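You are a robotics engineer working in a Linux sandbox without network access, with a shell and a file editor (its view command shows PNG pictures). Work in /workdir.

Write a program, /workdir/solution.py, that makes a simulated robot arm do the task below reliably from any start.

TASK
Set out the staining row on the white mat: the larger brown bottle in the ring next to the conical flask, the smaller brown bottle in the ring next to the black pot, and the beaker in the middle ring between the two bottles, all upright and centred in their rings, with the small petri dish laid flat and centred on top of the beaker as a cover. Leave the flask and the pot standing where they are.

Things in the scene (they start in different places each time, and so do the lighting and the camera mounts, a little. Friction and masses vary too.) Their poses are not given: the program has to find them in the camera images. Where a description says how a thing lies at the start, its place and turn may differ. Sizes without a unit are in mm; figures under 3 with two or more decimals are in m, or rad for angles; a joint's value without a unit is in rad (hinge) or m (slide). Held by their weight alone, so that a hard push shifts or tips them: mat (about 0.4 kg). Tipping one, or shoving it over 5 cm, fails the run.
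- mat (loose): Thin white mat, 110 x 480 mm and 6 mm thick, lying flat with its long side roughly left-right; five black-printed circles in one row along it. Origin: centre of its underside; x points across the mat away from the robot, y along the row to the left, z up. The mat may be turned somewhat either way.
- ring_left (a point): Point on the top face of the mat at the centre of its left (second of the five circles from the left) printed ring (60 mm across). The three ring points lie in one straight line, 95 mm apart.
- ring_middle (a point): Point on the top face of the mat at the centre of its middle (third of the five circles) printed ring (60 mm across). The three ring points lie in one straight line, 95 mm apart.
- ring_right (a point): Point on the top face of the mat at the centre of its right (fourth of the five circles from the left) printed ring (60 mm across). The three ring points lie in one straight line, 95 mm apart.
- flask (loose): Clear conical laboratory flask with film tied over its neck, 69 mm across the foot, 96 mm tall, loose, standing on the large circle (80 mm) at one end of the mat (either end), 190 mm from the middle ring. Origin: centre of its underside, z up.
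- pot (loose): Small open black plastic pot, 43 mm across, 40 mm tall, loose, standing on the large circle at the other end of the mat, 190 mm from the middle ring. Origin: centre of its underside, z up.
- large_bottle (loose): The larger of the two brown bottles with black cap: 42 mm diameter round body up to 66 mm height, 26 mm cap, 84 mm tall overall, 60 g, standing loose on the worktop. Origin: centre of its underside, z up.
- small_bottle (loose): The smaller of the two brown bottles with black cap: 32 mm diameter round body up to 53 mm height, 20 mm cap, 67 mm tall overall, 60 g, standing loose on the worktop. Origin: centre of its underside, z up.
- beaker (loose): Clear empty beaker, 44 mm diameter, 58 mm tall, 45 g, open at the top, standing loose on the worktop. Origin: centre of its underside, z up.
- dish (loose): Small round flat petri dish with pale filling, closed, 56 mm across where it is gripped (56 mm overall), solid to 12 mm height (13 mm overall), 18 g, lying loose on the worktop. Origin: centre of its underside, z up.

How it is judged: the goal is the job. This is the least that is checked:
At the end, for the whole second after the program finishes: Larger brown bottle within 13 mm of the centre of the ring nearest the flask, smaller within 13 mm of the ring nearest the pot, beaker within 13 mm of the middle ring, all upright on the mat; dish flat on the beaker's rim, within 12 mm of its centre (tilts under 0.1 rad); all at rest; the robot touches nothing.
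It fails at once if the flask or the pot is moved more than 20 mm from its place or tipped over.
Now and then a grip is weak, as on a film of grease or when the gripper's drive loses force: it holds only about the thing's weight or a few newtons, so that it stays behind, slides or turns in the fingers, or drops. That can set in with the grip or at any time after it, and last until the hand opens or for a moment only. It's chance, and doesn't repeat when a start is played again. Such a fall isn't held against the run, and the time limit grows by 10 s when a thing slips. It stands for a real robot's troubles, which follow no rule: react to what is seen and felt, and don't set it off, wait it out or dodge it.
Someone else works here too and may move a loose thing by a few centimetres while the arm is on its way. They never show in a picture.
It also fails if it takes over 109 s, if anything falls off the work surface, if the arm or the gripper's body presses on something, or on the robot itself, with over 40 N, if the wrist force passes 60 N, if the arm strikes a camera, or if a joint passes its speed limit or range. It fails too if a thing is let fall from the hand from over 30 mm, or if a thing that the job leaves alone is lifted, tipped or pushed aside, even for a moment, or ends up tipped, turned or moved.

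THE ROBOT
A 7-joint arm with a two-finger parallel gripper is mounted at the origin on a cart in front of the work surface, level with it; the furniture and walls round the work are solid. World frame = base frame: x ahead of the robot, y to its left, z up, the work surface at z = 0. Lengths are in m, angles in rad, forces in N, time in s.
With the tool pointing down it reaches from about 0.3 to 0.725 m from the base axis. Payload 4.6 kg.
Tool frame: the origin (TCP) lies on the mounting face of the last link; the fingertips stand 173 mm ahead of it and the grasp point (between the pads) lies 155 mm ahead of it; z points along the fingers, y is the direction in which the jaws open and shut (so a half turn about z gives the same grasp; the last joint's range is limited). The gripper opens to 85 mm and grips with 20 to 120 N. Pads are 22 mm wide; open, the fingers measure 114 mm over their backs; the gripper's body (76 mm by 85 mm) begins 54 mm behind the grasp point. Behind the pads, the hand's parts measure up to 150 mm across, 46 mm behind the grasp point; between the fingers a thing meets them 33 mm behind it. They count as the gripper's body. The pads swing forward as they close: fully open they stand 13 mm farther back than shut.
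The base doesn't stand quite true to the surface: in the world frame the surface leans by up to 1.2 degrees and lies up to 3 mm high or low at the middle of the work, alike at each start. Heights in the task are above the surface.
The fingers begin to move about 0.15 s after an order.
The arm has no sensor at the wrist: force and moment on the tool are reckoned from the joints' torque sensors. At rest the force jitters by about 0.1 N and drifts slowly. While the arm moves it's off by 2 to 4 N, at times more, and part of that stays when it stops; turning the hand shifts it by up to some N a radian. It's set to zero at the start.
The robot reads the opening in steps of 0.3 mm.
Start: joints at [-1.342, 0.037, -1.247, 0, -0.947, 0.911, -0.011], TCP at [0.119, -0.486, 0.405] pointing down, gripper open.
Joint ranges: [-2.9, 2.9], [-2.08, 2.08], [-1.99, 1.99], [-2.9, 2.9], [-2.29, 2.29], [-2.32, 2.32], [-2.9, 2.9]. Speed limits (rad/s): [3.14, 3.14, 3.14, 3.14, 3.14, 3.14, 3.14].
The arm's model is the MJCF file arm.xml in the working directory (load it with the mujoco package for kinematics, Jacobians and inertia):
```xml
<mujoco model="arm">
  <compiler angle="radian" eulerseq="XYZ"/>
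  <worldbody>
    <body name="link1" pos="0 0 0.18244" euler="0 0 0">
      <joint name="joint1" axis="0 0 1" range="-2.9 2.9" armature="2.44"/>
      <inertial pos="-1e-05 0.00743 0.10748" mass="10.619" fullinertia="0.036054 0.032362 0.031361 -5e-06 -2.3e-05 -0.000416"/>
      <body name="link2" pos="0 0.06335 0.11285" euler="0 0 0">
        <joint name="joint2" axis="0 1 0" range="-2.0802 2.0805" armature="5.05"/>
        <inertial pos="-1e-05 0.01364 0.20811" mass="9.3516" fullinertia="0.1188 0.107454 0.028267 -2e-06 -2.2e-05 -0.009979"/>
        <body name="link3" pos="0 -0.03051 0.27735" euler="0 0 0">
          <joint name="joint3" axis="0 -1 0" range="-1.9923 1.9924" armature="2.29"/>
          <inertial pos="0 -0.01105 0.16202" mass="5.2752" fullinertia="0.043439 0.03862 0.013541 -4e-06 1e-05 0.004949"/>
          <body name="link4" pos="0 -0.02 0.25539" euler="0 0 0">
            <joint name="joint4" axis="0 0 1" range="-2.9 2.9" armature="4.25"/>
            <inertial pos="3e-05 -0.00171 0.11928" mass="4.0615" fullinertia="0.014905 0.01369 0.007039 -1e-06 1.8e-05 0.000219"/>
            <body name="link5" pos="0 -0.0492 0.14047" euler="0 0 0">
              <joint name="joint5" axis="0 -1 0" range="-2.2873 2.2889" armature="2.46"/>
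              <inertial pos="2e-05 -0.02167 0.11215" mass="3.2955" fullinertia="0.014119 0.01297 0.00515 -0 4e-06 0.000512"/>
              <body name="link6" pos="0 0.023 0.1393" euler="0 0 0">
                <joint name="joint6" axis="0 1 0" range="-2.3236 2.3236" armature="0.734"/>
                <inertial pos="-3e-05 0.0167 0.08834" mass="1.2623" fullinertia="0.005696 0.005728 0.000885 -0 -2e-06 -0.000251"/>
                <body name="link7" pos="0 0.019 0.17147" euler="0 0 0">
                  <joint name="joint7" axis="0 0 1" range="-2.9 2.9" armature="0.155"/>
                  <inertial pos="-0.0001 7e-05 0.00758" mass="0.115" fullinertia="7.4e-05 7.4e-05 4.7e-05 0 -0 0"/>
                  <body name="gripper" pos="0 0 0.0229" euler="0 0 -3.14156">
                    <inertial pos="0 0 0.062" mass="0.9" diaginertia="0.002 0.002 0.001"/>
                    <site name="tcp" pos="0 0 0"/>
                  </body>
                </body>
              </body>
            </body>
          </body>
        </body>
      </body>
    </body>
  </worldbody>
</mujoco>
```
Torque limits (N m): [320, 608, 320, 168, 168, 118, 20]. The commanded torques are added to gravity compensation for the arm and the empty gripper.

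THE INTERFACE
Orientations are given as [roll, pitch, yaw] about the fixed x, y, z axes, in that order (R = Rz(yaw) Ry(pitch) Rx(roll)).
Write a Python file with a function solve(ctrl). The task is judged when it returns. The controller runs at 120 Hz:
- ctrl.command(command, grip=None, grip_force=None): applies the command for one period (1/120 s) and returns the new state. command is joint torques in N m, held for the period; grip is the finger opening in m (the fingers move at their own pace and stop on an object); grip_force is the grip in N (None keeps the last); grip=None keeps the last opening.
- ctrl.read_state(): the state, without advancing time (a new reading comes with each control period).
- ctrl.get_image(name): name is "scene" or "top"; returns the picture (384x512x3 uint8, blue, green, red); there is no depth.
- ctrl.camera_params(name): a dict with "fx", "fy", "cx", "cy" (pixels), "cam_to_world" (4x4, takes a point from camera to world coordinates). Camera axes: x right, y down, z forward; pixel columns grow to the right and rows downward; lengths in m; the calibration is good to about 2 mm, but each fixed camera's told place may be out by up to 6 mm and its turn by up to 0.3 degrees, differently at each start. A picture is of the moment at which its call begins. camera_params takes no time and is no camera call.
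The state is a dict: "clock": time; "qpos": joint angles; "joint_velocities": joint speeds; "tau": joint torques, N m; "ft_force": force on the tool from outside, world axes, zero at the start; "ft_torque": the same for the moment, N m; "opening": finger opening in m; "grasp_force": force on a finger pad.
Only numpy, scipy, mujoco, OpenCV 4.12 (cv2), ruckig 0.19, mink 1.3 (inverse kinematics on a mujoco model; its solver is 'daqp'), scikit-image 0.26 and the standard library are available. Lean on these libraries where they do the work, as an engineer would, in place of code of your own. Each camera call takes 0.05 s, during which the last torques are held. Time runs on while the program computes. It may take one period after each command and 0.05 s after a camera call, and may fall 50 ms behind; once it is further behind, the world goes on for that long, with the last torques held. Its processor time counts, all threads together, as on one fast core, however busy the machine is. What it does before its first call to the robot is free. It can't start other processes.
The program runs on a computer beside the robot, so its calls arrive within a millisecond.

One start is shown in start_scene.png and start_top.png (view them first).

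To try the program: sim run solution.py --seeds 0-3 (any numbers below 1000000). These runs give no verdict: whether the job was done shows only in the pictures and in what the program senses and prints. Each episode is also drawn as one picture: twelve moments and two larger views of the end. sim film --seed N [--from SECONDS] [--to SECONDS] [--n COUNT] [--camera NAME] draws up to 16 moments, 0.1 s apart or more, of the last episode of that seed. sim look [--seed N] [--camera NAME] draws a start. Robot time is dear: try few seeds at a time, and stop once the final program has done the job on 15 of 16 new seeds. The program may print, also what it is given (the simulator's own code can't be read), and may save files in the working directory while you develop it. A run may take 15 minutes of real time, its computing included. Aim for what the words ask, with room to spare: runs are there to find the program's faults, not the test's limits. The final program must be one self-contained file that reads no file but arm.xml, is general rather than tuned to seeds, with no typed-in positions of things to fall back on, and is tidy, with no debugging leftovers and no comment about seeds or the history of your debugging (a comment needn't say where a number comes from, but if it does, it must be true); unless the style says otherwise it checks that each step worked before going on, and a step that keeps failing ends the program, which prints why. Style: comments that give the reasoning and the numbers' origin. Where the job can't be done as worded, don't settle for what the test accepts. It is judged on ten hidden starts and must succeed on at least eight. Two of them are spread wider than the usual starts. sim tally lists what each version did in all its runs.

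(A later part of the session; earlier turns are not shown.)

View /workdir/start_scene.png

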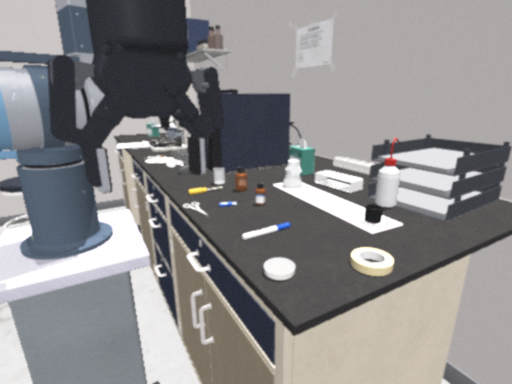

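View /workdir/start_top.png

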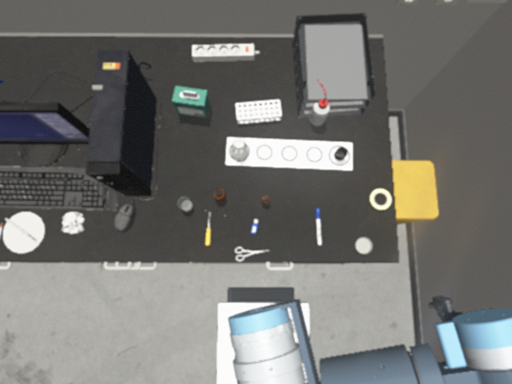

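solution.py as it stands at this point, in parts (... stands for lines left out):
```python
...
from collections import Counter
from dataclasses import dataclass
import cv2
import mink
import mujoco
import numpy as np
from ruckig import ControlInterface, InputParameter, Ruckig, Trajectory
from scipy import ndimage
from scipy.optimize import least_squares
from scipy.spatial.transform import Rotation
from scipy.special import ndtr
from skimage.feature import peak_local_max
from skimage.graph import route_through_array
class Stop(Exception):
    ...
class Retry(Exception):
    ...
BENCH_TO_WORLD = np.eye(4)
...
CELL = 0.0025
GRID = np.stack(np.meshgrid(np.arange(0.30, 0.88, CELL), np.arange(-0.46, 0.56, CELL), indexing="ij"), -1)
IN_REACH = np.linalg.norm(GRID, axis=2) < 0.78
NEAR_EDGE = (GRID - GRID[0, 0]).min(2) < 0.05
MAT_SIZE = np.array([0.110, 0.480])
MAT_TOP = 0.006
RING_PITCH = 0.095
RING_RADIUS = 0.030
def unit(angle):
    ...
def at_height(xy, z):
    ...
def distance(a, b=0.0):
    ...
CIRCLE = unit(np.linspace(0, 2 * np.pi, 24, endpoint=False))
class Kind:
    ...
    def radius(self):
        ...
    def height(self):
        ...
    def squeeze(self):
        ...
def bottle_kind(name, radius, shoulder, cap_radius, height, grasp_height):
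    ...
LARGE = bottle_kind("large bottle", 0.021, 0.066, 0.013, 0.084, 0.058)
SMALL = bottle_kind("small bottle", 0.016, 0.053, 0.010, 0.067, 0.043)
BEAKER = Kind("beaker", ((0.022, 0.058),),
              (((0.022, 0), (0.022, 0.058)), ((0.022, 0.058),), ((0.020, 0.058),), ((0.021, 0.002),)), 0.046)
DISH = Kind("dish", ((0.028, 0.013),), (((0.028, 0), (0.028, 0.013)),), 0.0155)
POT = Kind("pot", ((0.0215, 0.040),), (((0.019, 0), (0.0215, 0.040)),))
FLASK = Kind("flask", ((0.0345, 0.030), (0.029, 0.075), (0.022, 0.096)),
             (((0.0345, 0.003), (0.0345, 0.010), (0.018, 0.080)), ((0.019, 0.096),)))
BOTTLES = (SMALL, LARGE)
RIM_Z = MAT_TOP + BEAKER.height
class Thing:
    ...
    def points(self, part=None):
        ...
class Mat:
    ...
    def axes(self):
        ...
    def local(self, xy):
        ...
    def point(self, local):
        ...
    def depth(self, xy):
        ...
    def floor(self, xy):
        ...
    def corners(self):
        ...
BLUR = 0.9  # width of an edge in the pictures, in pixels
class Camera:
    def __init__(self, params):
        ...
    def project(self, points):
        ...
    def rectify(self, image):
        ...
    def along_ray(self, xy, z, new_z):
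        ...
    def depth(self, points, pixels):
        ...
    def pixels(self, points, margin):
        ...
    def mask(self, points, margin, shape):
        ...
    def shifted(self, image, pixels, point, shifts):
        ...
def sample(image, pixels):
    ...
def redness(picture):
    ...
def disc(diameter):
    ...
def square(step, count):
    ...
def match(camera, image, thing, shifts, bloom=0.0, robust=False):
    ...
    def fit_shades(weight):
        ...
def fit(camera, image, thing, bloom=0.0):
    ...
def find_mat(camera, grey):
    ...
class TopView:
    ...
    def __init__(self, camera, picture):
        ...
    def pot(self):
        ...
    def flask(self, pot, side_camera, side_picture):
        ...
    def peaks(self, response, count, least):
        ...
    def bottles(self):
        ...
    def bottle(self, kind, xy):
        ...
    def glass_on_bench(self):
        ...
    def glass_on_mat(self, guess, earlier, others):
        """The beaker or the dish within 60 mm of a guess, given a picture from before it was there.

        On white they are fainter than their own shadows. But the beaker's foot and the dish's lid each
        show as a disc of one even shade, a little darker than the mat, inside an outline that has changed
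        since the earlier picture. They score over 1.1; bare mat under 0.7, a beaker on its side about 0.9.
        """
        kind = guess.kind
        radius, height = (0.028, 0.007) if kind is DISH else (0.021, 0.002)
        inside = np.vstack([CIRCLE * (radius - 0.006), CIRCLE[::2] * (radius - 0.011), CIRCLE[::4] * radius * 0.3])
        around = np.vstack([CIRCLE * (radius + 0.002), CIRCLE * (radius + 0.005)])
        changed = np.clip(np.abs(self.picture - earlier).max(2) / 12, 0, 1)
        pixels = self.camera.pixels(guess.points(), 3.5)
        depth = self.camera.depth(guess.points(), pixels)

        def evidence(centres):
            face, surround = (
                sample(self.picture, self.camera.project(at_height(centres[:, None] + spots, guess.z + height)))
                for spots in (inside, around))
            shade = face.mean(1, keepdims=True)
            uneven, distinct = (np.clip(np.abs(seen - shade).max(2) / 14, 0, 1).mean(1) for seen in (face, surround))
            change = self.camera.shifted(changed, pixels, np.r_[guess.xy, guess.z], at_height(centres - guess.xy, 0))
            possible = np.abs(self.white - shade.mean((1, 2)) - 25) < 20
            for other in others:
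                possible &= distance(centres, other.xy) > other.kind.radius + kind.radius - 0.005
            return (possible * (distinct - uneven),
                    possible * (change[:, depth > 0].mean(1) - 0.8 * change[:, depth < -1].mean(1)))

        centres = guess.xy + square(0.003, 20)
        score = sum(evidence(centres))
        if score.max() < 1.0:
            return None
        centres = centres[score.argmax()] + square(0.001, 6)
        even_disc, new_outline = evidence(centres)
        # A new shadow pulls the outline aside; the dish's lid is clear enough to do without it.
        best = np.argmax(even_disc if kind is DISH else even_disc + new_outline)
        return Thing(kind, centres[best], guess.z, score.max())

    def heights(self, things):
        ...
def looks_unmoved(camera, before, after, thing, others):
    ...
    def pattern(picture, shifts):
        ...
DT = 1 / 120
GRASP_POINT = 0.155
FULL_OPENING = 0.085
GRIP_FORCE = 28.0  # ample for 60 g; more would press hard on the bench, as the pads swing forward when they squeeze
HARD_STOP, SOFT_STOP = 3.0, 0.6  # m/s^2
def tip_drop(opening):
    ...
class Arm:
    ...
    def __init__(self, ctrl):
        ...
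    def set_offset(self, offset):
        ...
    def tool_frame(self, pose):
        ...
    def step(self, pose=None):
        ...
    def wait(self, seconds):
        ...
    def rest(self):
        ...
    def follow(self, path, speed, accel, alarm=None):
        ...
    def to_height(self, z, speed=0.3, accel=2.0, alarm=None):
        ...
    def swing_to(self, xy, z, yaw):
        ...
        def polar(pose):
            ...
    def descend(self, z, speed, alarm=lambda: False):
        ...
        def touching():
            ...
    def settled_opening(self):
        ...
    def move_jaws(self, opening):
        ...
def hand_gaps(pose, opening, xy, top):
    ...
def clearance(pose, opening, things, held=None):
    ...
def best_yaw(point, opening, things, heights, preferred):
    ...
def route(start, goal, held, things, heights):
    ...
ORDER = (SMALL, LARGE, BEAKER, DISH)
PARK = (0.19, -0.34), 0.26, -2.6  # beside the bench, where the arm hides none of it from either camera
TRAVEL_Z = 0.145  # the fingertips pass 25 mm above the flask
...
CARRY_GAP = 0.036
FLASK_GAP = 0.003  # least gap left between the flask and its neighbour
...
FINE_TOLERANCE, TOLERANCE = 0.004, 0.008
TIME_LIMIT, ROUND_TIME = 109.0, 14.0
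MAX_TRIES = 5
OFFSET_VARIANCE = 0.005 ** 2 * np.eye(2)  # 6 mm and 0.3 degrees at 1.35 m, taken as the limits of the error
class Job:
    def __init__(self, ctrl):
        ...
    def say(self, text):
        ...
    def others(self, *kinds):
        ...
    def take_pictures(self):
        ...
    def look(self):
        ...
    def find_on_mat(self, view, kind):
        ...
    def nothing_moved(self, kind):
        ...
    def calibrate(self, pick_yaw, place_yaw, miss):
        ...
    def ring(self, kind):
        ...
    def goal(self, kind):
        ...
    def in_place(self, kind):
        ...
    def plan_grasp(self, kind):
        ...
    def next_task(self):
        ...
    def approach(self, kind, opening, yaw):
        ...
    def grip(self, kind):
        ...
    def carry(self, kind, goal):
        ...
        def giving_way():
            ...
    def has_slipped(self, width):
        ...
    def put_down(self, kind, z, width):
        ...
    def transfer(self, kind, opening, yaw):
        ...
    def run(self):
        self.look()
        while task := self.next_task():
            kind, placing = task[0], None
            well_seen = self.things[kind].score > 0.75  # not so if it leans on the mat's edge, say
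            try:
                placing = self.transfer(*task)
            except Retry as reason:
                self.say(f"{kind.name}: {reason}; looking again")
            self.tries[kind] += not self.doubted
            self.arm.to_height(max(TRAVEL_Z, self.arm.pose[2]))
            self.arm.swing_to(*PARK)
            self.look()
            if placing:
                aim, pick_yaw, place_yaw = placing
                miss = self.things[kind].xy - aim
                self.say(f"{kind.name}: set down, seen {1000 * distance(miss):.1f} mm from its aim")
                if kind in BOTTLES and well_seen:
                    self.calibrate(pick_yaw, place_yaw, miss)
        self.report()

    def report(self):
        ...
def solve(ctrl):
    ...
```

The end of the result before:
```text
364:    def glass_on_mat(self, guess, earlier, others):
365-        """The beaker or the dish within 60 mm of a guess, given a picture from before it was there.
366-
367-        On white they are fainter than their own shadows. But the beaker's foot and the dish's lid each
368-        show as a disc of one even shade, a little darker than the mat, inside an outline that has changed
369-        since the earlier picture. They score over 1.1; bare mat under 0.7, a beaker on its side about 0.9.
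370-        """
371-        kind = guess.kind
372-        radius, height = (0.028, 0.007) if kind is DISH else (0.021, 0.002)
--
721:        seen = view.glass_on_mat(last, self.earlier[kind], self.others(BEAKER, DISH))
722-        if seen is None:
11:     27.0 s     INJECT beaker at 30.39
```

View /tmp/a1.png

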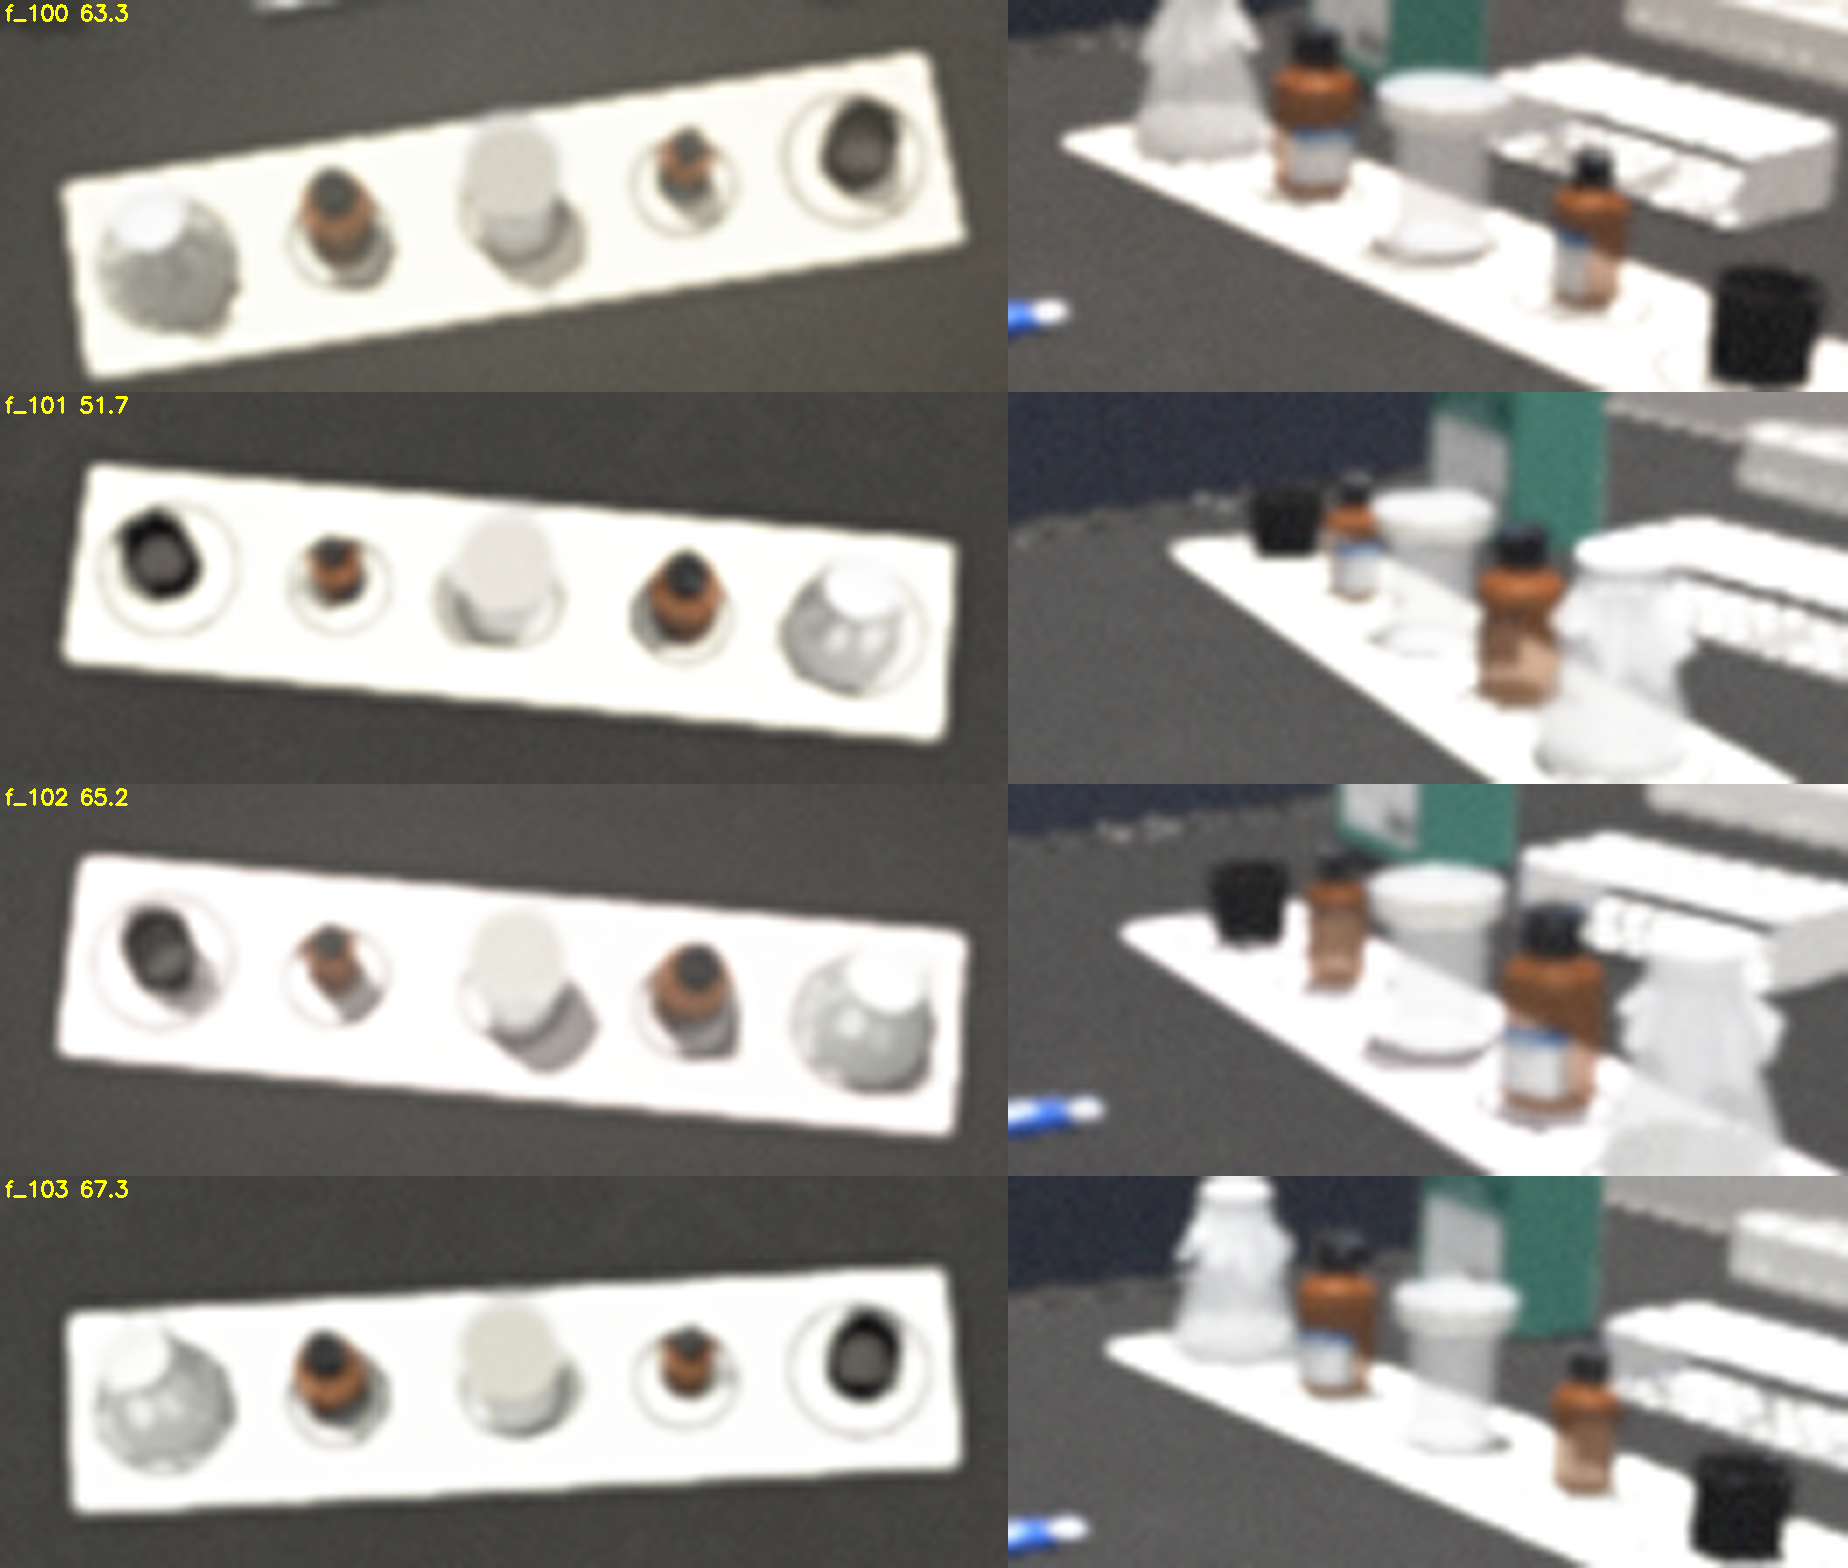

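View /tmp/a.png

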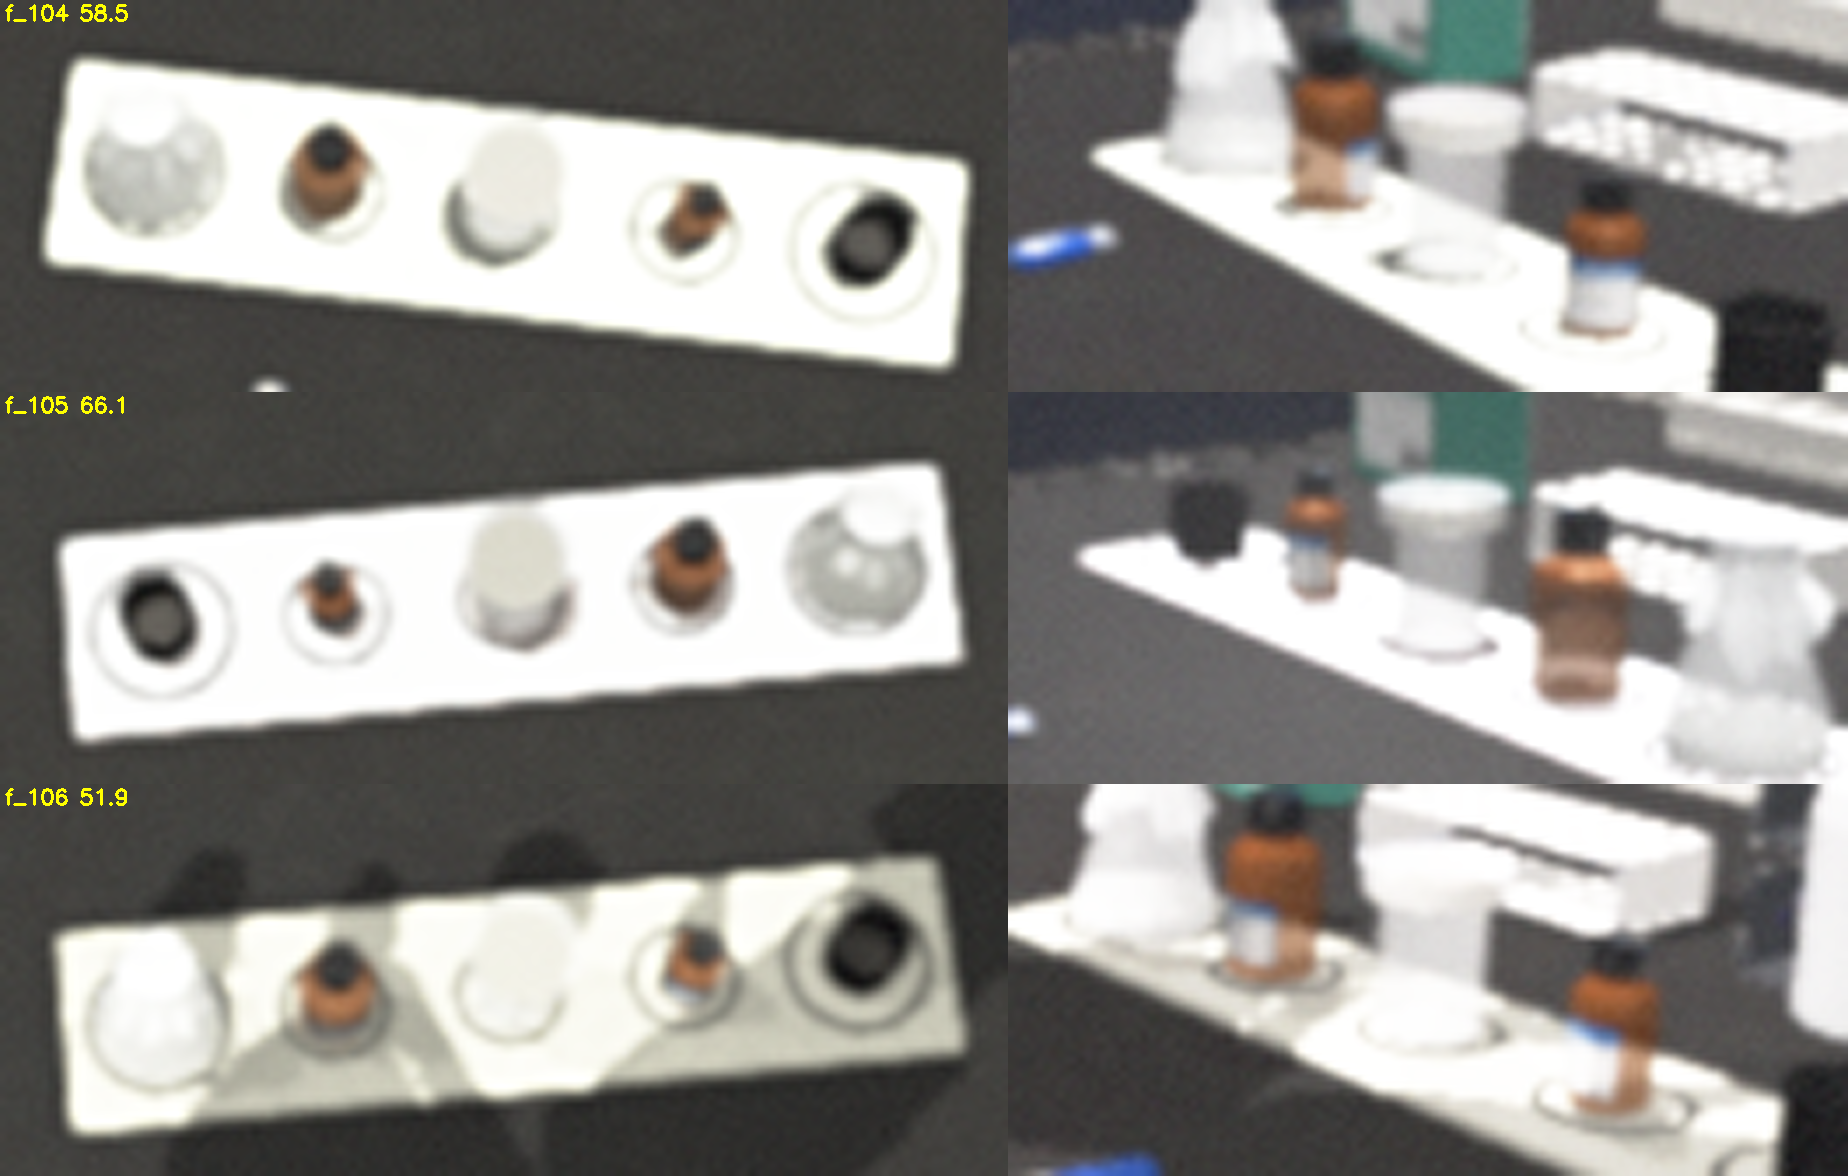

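```bash
cd /workdir && cat > /tmp/sc.py <<'E'
import sys,pickle,re,glob; sys.path.insert(0,'/workdir')
from solution import *
import solution, inspect, textwrap
src=textwrap.dedent(inspect.getsource(TopView.glass_on_mat)).replace("< 1.0:","< -9:")
exec(src,solution.__dict__); TopView.glass_on_mat=solution.glass_on_mat
names={k.name:k for k in (POT,FLASK,SMALL,LARGE,BEAKER,DISH)}
for f in sorted(glob.glob('runs/f_*.txt'))+['runs/e_7.txt']:
    d=pickle.load(open(f[:-3]+'pkl','rb')); cam=Camera(d['top_p'])
    tops=[(x[0],x[2]) for x in d['ims'] if x[1]=='top']
    earlier={}; out=[]
    for line in open(f):
        m=re.match(r'\s*([\d.]+) s  sees (.*)',line)
        if not m: continue
        t=float(m[1]); th={}
        for p in m[2].split('; '):
            q=re.match(r'(.*) \[\s*(\S+)\s+(\S+)\s*\] z(\d+)',p); th[names[q[1]]]=Thing(names[q[1]],np.array([float(q[2]),float(q[3])])/1000,int(q[4])/1000)
        im=min(tops,key=lambda x:abs(x[0]-t))[1]; v=TopView(cam,im); ob=v.glass_on_bench()
        for k in (DISH,BEAKER):
            if k in ob: earlier[k]=v.picture
            elif k is DISH or th[DISH].z<0.06:
                s=v.glass_on_mat(th[k],earlier[k],[x for x in th.values() if x.kind not in (BEAKER,DISH)])
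                out.append(f"{k.name} {s.score:.2f} d{1000*distance(s.xy,th[k].xy):.1f}")
    print(f,out)
E
python3 /tmp/sc.py
```

```text
runs/f_100.txt ['beaker 1.16 d2.2', 'beaker 1.17 d2.2', 'dish 1.21 d0.0']
runs/f_101.txt ['beaker 1.32 d2.2', 'dish 1.19 d0.0']
runs/f_102.txt ['beaker 1.32 d2.0', 'dish 1.29 d1.0']
runs/f_103.txt ['beaker 1.23 d2.2', 'dish 1.25 d0.0']
runs/f_104.txt ['beaker 1.41 d3.2', 'dish 1.31 d0.0']
runs/f_105.txt ['beaker 1.24 d5.4', 'dish 1.27 d0.0']
runs/f_106.txt ['beaker 1.31 d2.2', 'dish 1.06 d0.0']
runs/f_107.txt ['beaker 1.12 d1.4', 'dish 1.51 d0.0']
runs/f_108.txt ['beaker 1.26 d2.2', 'dish 1.25 d1.0']
runs/e_7.txt ['beaker 1.05 d0.0', 'beaker 1.06 d2.0', 'beaker 1.04 d5.1', 'beaker 1.07 d1.4', 'beaker 1.07 d3.0']
```

```bash
cd /workdir && grep -v "^$" runs/e_7.txt | cut -c1-230 | tail -22; python3 - <<'E'
import sys,pickle; sys.path.insert(0,'/workdir')
from solution import *
d=pickle.load(open('runs/e_7.pkl','rb'))
tops=[x for x in d['ims'] if x[1]=='top']
print([round(x[0],1) for x in tops])
im=tops[-1][2]
cv2.imwrite('/tmp/a.png',cv2.resize(im,None,fx=2.5,fy=2.5,interpolation=cv2.INTER_CUBIC))
print(TopView(Camera(d['top_p']),im).mat)
E
```

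View /tmp/a.png

```text
      0.1 s  sees pot [645.3 301.1] z6 0.89; flask [670.5 -73.1] z6 3.16; small bottle [523.3 146.8] z0 0.95; large bottle [461.3  -9. ] z0 0.96; dish [417.5 278. ] z0 0.97; beaker [ 404. -384.] z0 0.99
     12.0 s  sees pot [645.3 301.1] z6 0.89; flask [670.5 -73.1] z6 3.16; small bottle [652.6 209.8] z6 0.93; large bottle [461.3  -9. ] z0 0.96; dish [417.5 278. ] z0 0.97; beaker [ 404. -384.] z0 0.99
     12.0 s  small bottle: set down, seen 3.6 mm from its aim
     12.0 s     offset [1.1 2.1]
     23.4 s  sees pot [645.3 301.1] z6 0.89; flask [670.5 -73.1] z6 3.16; small bottle [652.6 209.8] z6 0.93; large bottle [664.8  18.1] z6 0.94; dish [417.5 278. ] z0 0.97; beaker [ 404. -384.] z0 0.99
     23.4 s  large bottle: set down, seen 1.4 mm from its aim
     23.4 s     offset [1.4 1.9]
     27.0 s     INJECT beaker at 30.39
     30.9 s  beaker: the grip gave way
     31.0 s  beaker: it fell from the fingers; looking again
     33.2 s  sees pot [645.3 301.1] z6 0.89; flask [670.5 -73.1] z6 3.16; small bottle [651.5 209.8] z6 0.93; large bottle [664.8  18.1] z6 0.94; dish [417.5 278. ] z0 0.97; beaker [544.   -4.2] z0 0.00
     38.1 s  beaker: the fingers closed to 37 mm; looking again
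     40.5 s  sees pot [645.3 301.1] z6 0.89; flask [670.5 -73.1] z6 3.16; small bottle [652.6 209.8] z6 0.93; large bottle [664.8  18.1] z6 0.93; dish [417.5 278. ] z0 0.97; beaker [544.   -4.2] z0 0.00
     45.3 s  beaker: the fingers closed to 37 mm; looking again
     47.6 s  sees pot [645.3 301.1] z6 0.89; flask [670.5 -73.1] z6 3.16; small bottle [652.6 209.8] z6 0.93; large bottle [664.8  18.1] z6 0.94; dish [417.5 278. ] z0 0.97; beaker [544.   -4.2] z0 0.00
     52.5 s  beaker: the fingers closed to 36 mm; looking again
     54.9 s  sees pot [645.3 301.1] z6 0.89; flask [670.5 -73.1] z6 3.16; small bottle [651.2 209.1] z6 0.93; large bottle [664.8  18.1] z6 0.94; dish [417.5 278. ] z0 0.97; beaker [546.   13.8] z0 0.00
     59.6 s  beaker: the fingers closed to 38 mm; looking again
     62.0 s  sees pot [645.3 301.1] z6 0.89; flask [670.5 -73.1] z6 3.16; small bottle [652.6 209.8] z6 0.93; large bottle [664.8  18.1] z6 0.93; dish [417.5 278. ] z0 0.97; beaker [546.   13.8] z0 0.00
    Stopped: the beaker is not in its place after 5 tries.
seed 7 drawn, picture: /workdir/pics/film_51_7.png
1 run
[0.1, 2.6, 12.0, 14.2, 23.4, 25.2, 33.2, 35.9, 40.5, 43.0, 47.6, 50.2, 54.9, 57.4, 62.0]
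Mat(centre=array([0.65805025, 0.11147649]), yaw=np.float64(0.06734308855564607))
```

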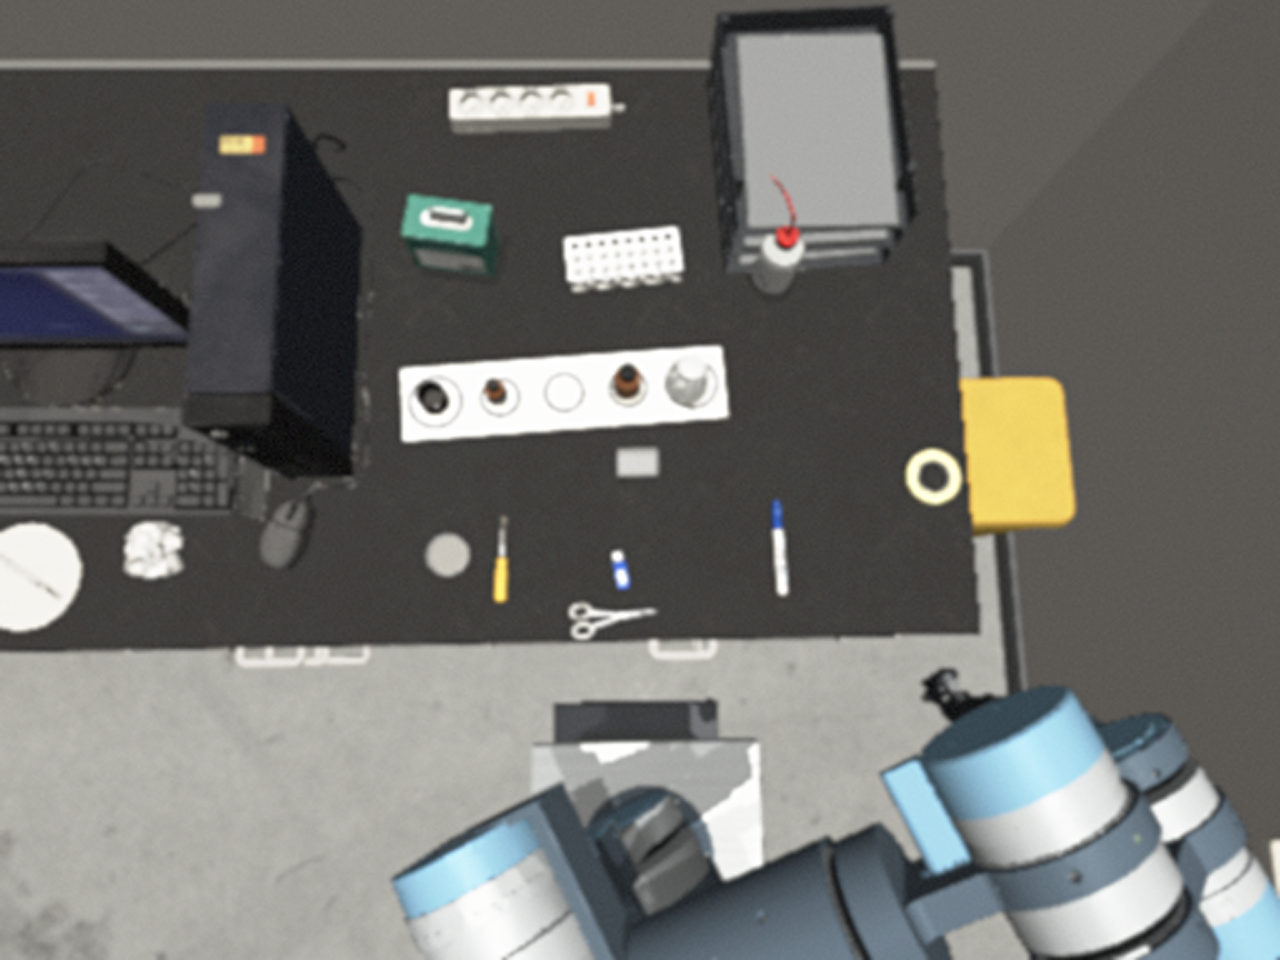

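```bash
cd /workdir && python3 - <<'E'
s=open('solution.py').read()
def rep(a,b):
    global s
    assert s.count(a)==1,a
    s=s.replace(a,b)
rep("They score over 1.1; bare mat under 0.7, a beaker on its side about 0.9.","They score over 1.0, bare mat under 0.7.")
rep("if score.max() < 1.0:\n            return None","if score.max() < 0.85:\n            return None")
rep("possible = np.abs(self.white - shade.mean((1, 2)) - 25) < 20\n","possible = (np.abs(self.white - shade.mean((1, 2)) - 25) < 20) & (self.mat.depth(centres) > -radius)\n")
rep("""            self.arm.swing_to(*PARK)
            self.look()
            if placing:
                aim, pick_yaw, place_yaw = placing
                miss = self.things[kind].xy - aim
                self.say(f"{kind.name}: set down, seen {1000 * distance(miss):.1f} mm from its aim")
""","""            self.arm.swing_to(*PARK)
            as_left = self.things[kind]
            self.look()
            if placing and self.things[kind] is as_left:
                self.say(f"{kind.name}: set down; the picture does not show it out of place")
            elif placing:
                aim, pick_yaw, place_yaw = placing
                miss = self.things[kind].xy - aim
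                self.say(f"{kind.name}: set down, seen {1000 * distance(miss):.1f} mm from its aim")
""")
open('solution.py','w').write(s)
E
sed -i 's/"< 1.0:"/"< 0.85:"/' /tmp/sc.py; python3 /tmp/sc.py; awk 'length>120{print FILENAME": "FNR": "length}' solution.py; md5sum solution.py
for r in 200-201 202-203 204-205; do sim run solution.py --seeds $r > runs/final_$r.txt 2>&1 & done; wait; cat runs/final_20*.txt
```

```text
runs/f_100.txt ['beaker 1.16 d2.2', 'beaker 1.17 d2.2', 'dish 1.21 d0.0']
runs/f_101.txt ['beaker 1.32 d2.2', 'dish 1.19 d0.0']
runs/f_102.txt ['beaker 1.32 d2.0', 'dish 1.29 d1.0']
runs/f_103.txt ['beaker 1.23 d2.2', 'dish 1.25 d0.0']
runs/f_104.txt ['beaker 1.41 d3.2', 'dish 1.31 d0.0']
runs/f_105.txt ['beaker 1.24 d5.4', 'dish 1.27 d0.0']
runs/f_106.txt ['beaker 1.31 d2.2', 'dish 1.06 d0.0']
runs/f_107.txt ['beaker 1.12 d1.4', 'dish 1.51 d0.0']
runs/f_108.txt ['beaker 1.26 d2.2', 'dish 1.25 d1.0']
runs/e_7.txt ['beaker 0.00 d93.3', 'beaker 0.00 d93.3', 'beaker 0.00 d93.3', 'beaker 0.00 d93.3', 'beaker 0.00 d93.3']
44358ee5387e24e5769ccfa4def796d4  solution.py
seed 200: ran (50.61 s, 1.68 s of it while the program computed)
  peaks (forces smoothed over 0.04 s; joint_speed as a share of its limit): {'wrist_N': 29.25, 'joint_speed': 0.5}
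  printed:
     12.9 s  small bottle: set down, seen 3.6 mm from its aim
     24.6 s  large bottle: set down, seen 3.2 mm from its aim
     38.5 s  beaker: set down; the picture does not show it out of place
     49.0 s  dish: set down, seen 1.0 mm from its aim
     49.0 s  the row is set out
seed 201: ran (52.64 s, 1.44 s of it while the program computed)
  peaks (forces smoothed over 0.04 s; joint_speed as a share of its limit): {'wrist_N': 25.15, 'joint_speed': 0.51}
  printed:
     18.1 s  small bottle: set down, seen 4.4 mm from its aim
     27.9 s  small bottle: set down, seen 0.9 mm from its aim
     39.0 s  beaker: set down; the picture does not show it out of place
     51.1 s  dish: set down, seen 1.0 mm from its aim
     51.1 s  NOT done as worded: the flask stands in the large bottle's ring, so the large bottle was left on the bench
seed 200 drawn, picture: /workdir/pics/film_67_200.png
seed 201 drawn, picture: /workdir/pics/film_67_201.png
2 run
seed 202: ran (61.71 s, 2.02 s of it while the program computed)
  peaks (forces smoothed over 0.04 s; joint_speed as a share of its limit): {'wrist_N': 23.92, 'joint_speed': 0.49}
  printed:
     13.3 s  small bottle: set down, seen 5.0 mm from its aim
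     23.9 s  small bottle: set down, seen 1.0 mm from its aim
     35.6 s  large bottle: set down, seen 2.1 mm from its aim
     47.1 s  beaker: set down; the picture does not show it out of place
     60.1 s  dish: set down, seen 3.2 mm from its aim
     60.1 s  the row is set out
seed 203: ran (66.22 s, 1.99 s of it while the program computed)
  peaks (forces smoothed over 0.04 s; joint_speed as a share of its limit): {'wrist_N': 26.45, 'joint_speed': 0.54}; upsets: ['large_bottle was moved 23 mm at 2.0 s']
  printed:
      3.3 s  small bottle: something may have been moved; looking again
     19.3 s  small bottle: set down, seen 6.9 mm from its aim
     29.2 s  small bottle: set down, seen 1.0 mm from its aim
     39.9 s  large bottle: set down, seen 3.5 mm from its aim
     51.4 s  beaker: set down; the picture does not show it out of place
     64.7 s  dish: set down, seen 2.2 mm from its aim
     64.7 s  the row is set out
seed 202 drawn, picture: /workdir/pics/film_70_202.png
seed 203 drawn, picture: /workdir/pics/film_70_203.png
2 run
seed 204: ran (60.43 s, 1.75 s of it while the program computed)
  peaks (forces smoothed over 0.04 s; joint_speed as a share of its limit): {'wrist_N': 27.47, 'joint_speed': 0.47}
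  printed:
     13.2 s  small bottle: set down, seen 5.5 mm from its aim
     23.4 s  small bottle: set down, seen 1.6 mm from its aim
     35.1 s  large bottle: set down, seen 1.1 mm from its aim
     47.6 s  beaker: set down; the picture does not show it out of place
     58.9 s  dish: set down, seen 1.0 mm from its aim
     58.9 s  the row is set out
seed 205: ran (52.53 s, 1.61 s of it while the program computed)
  peaks (forces smoothed over 0.04 s; joint_speed as a share of its limit): {'wrist_N': 24.24, 'joint_speed': 0.49}; upsets: ['large_bottle was moved 21 mm at 6.1 s']
  printed:
     13.7 s  small bottle: set down, seen 2.2 mm from its aim
     26.4 s  large bottle: set down, seen 2.4 mm from its aim
     37.5 s  beaker: set down; the picture does not show it out of place
     41.3 s  dish: the grip gave way
     50.9 s  dish: set down, seen 1.4 mm from its aim
     50.9 s  the row is set out
seed 204 drawn, picture: /workdir/pics/film_68_204.png
seed 205 drawn, picture: /workdir/pics/film_68_205.png
2 run
```

View /workdir/pics/film_67_201.png

View /workdir/pics/film_67_200.png

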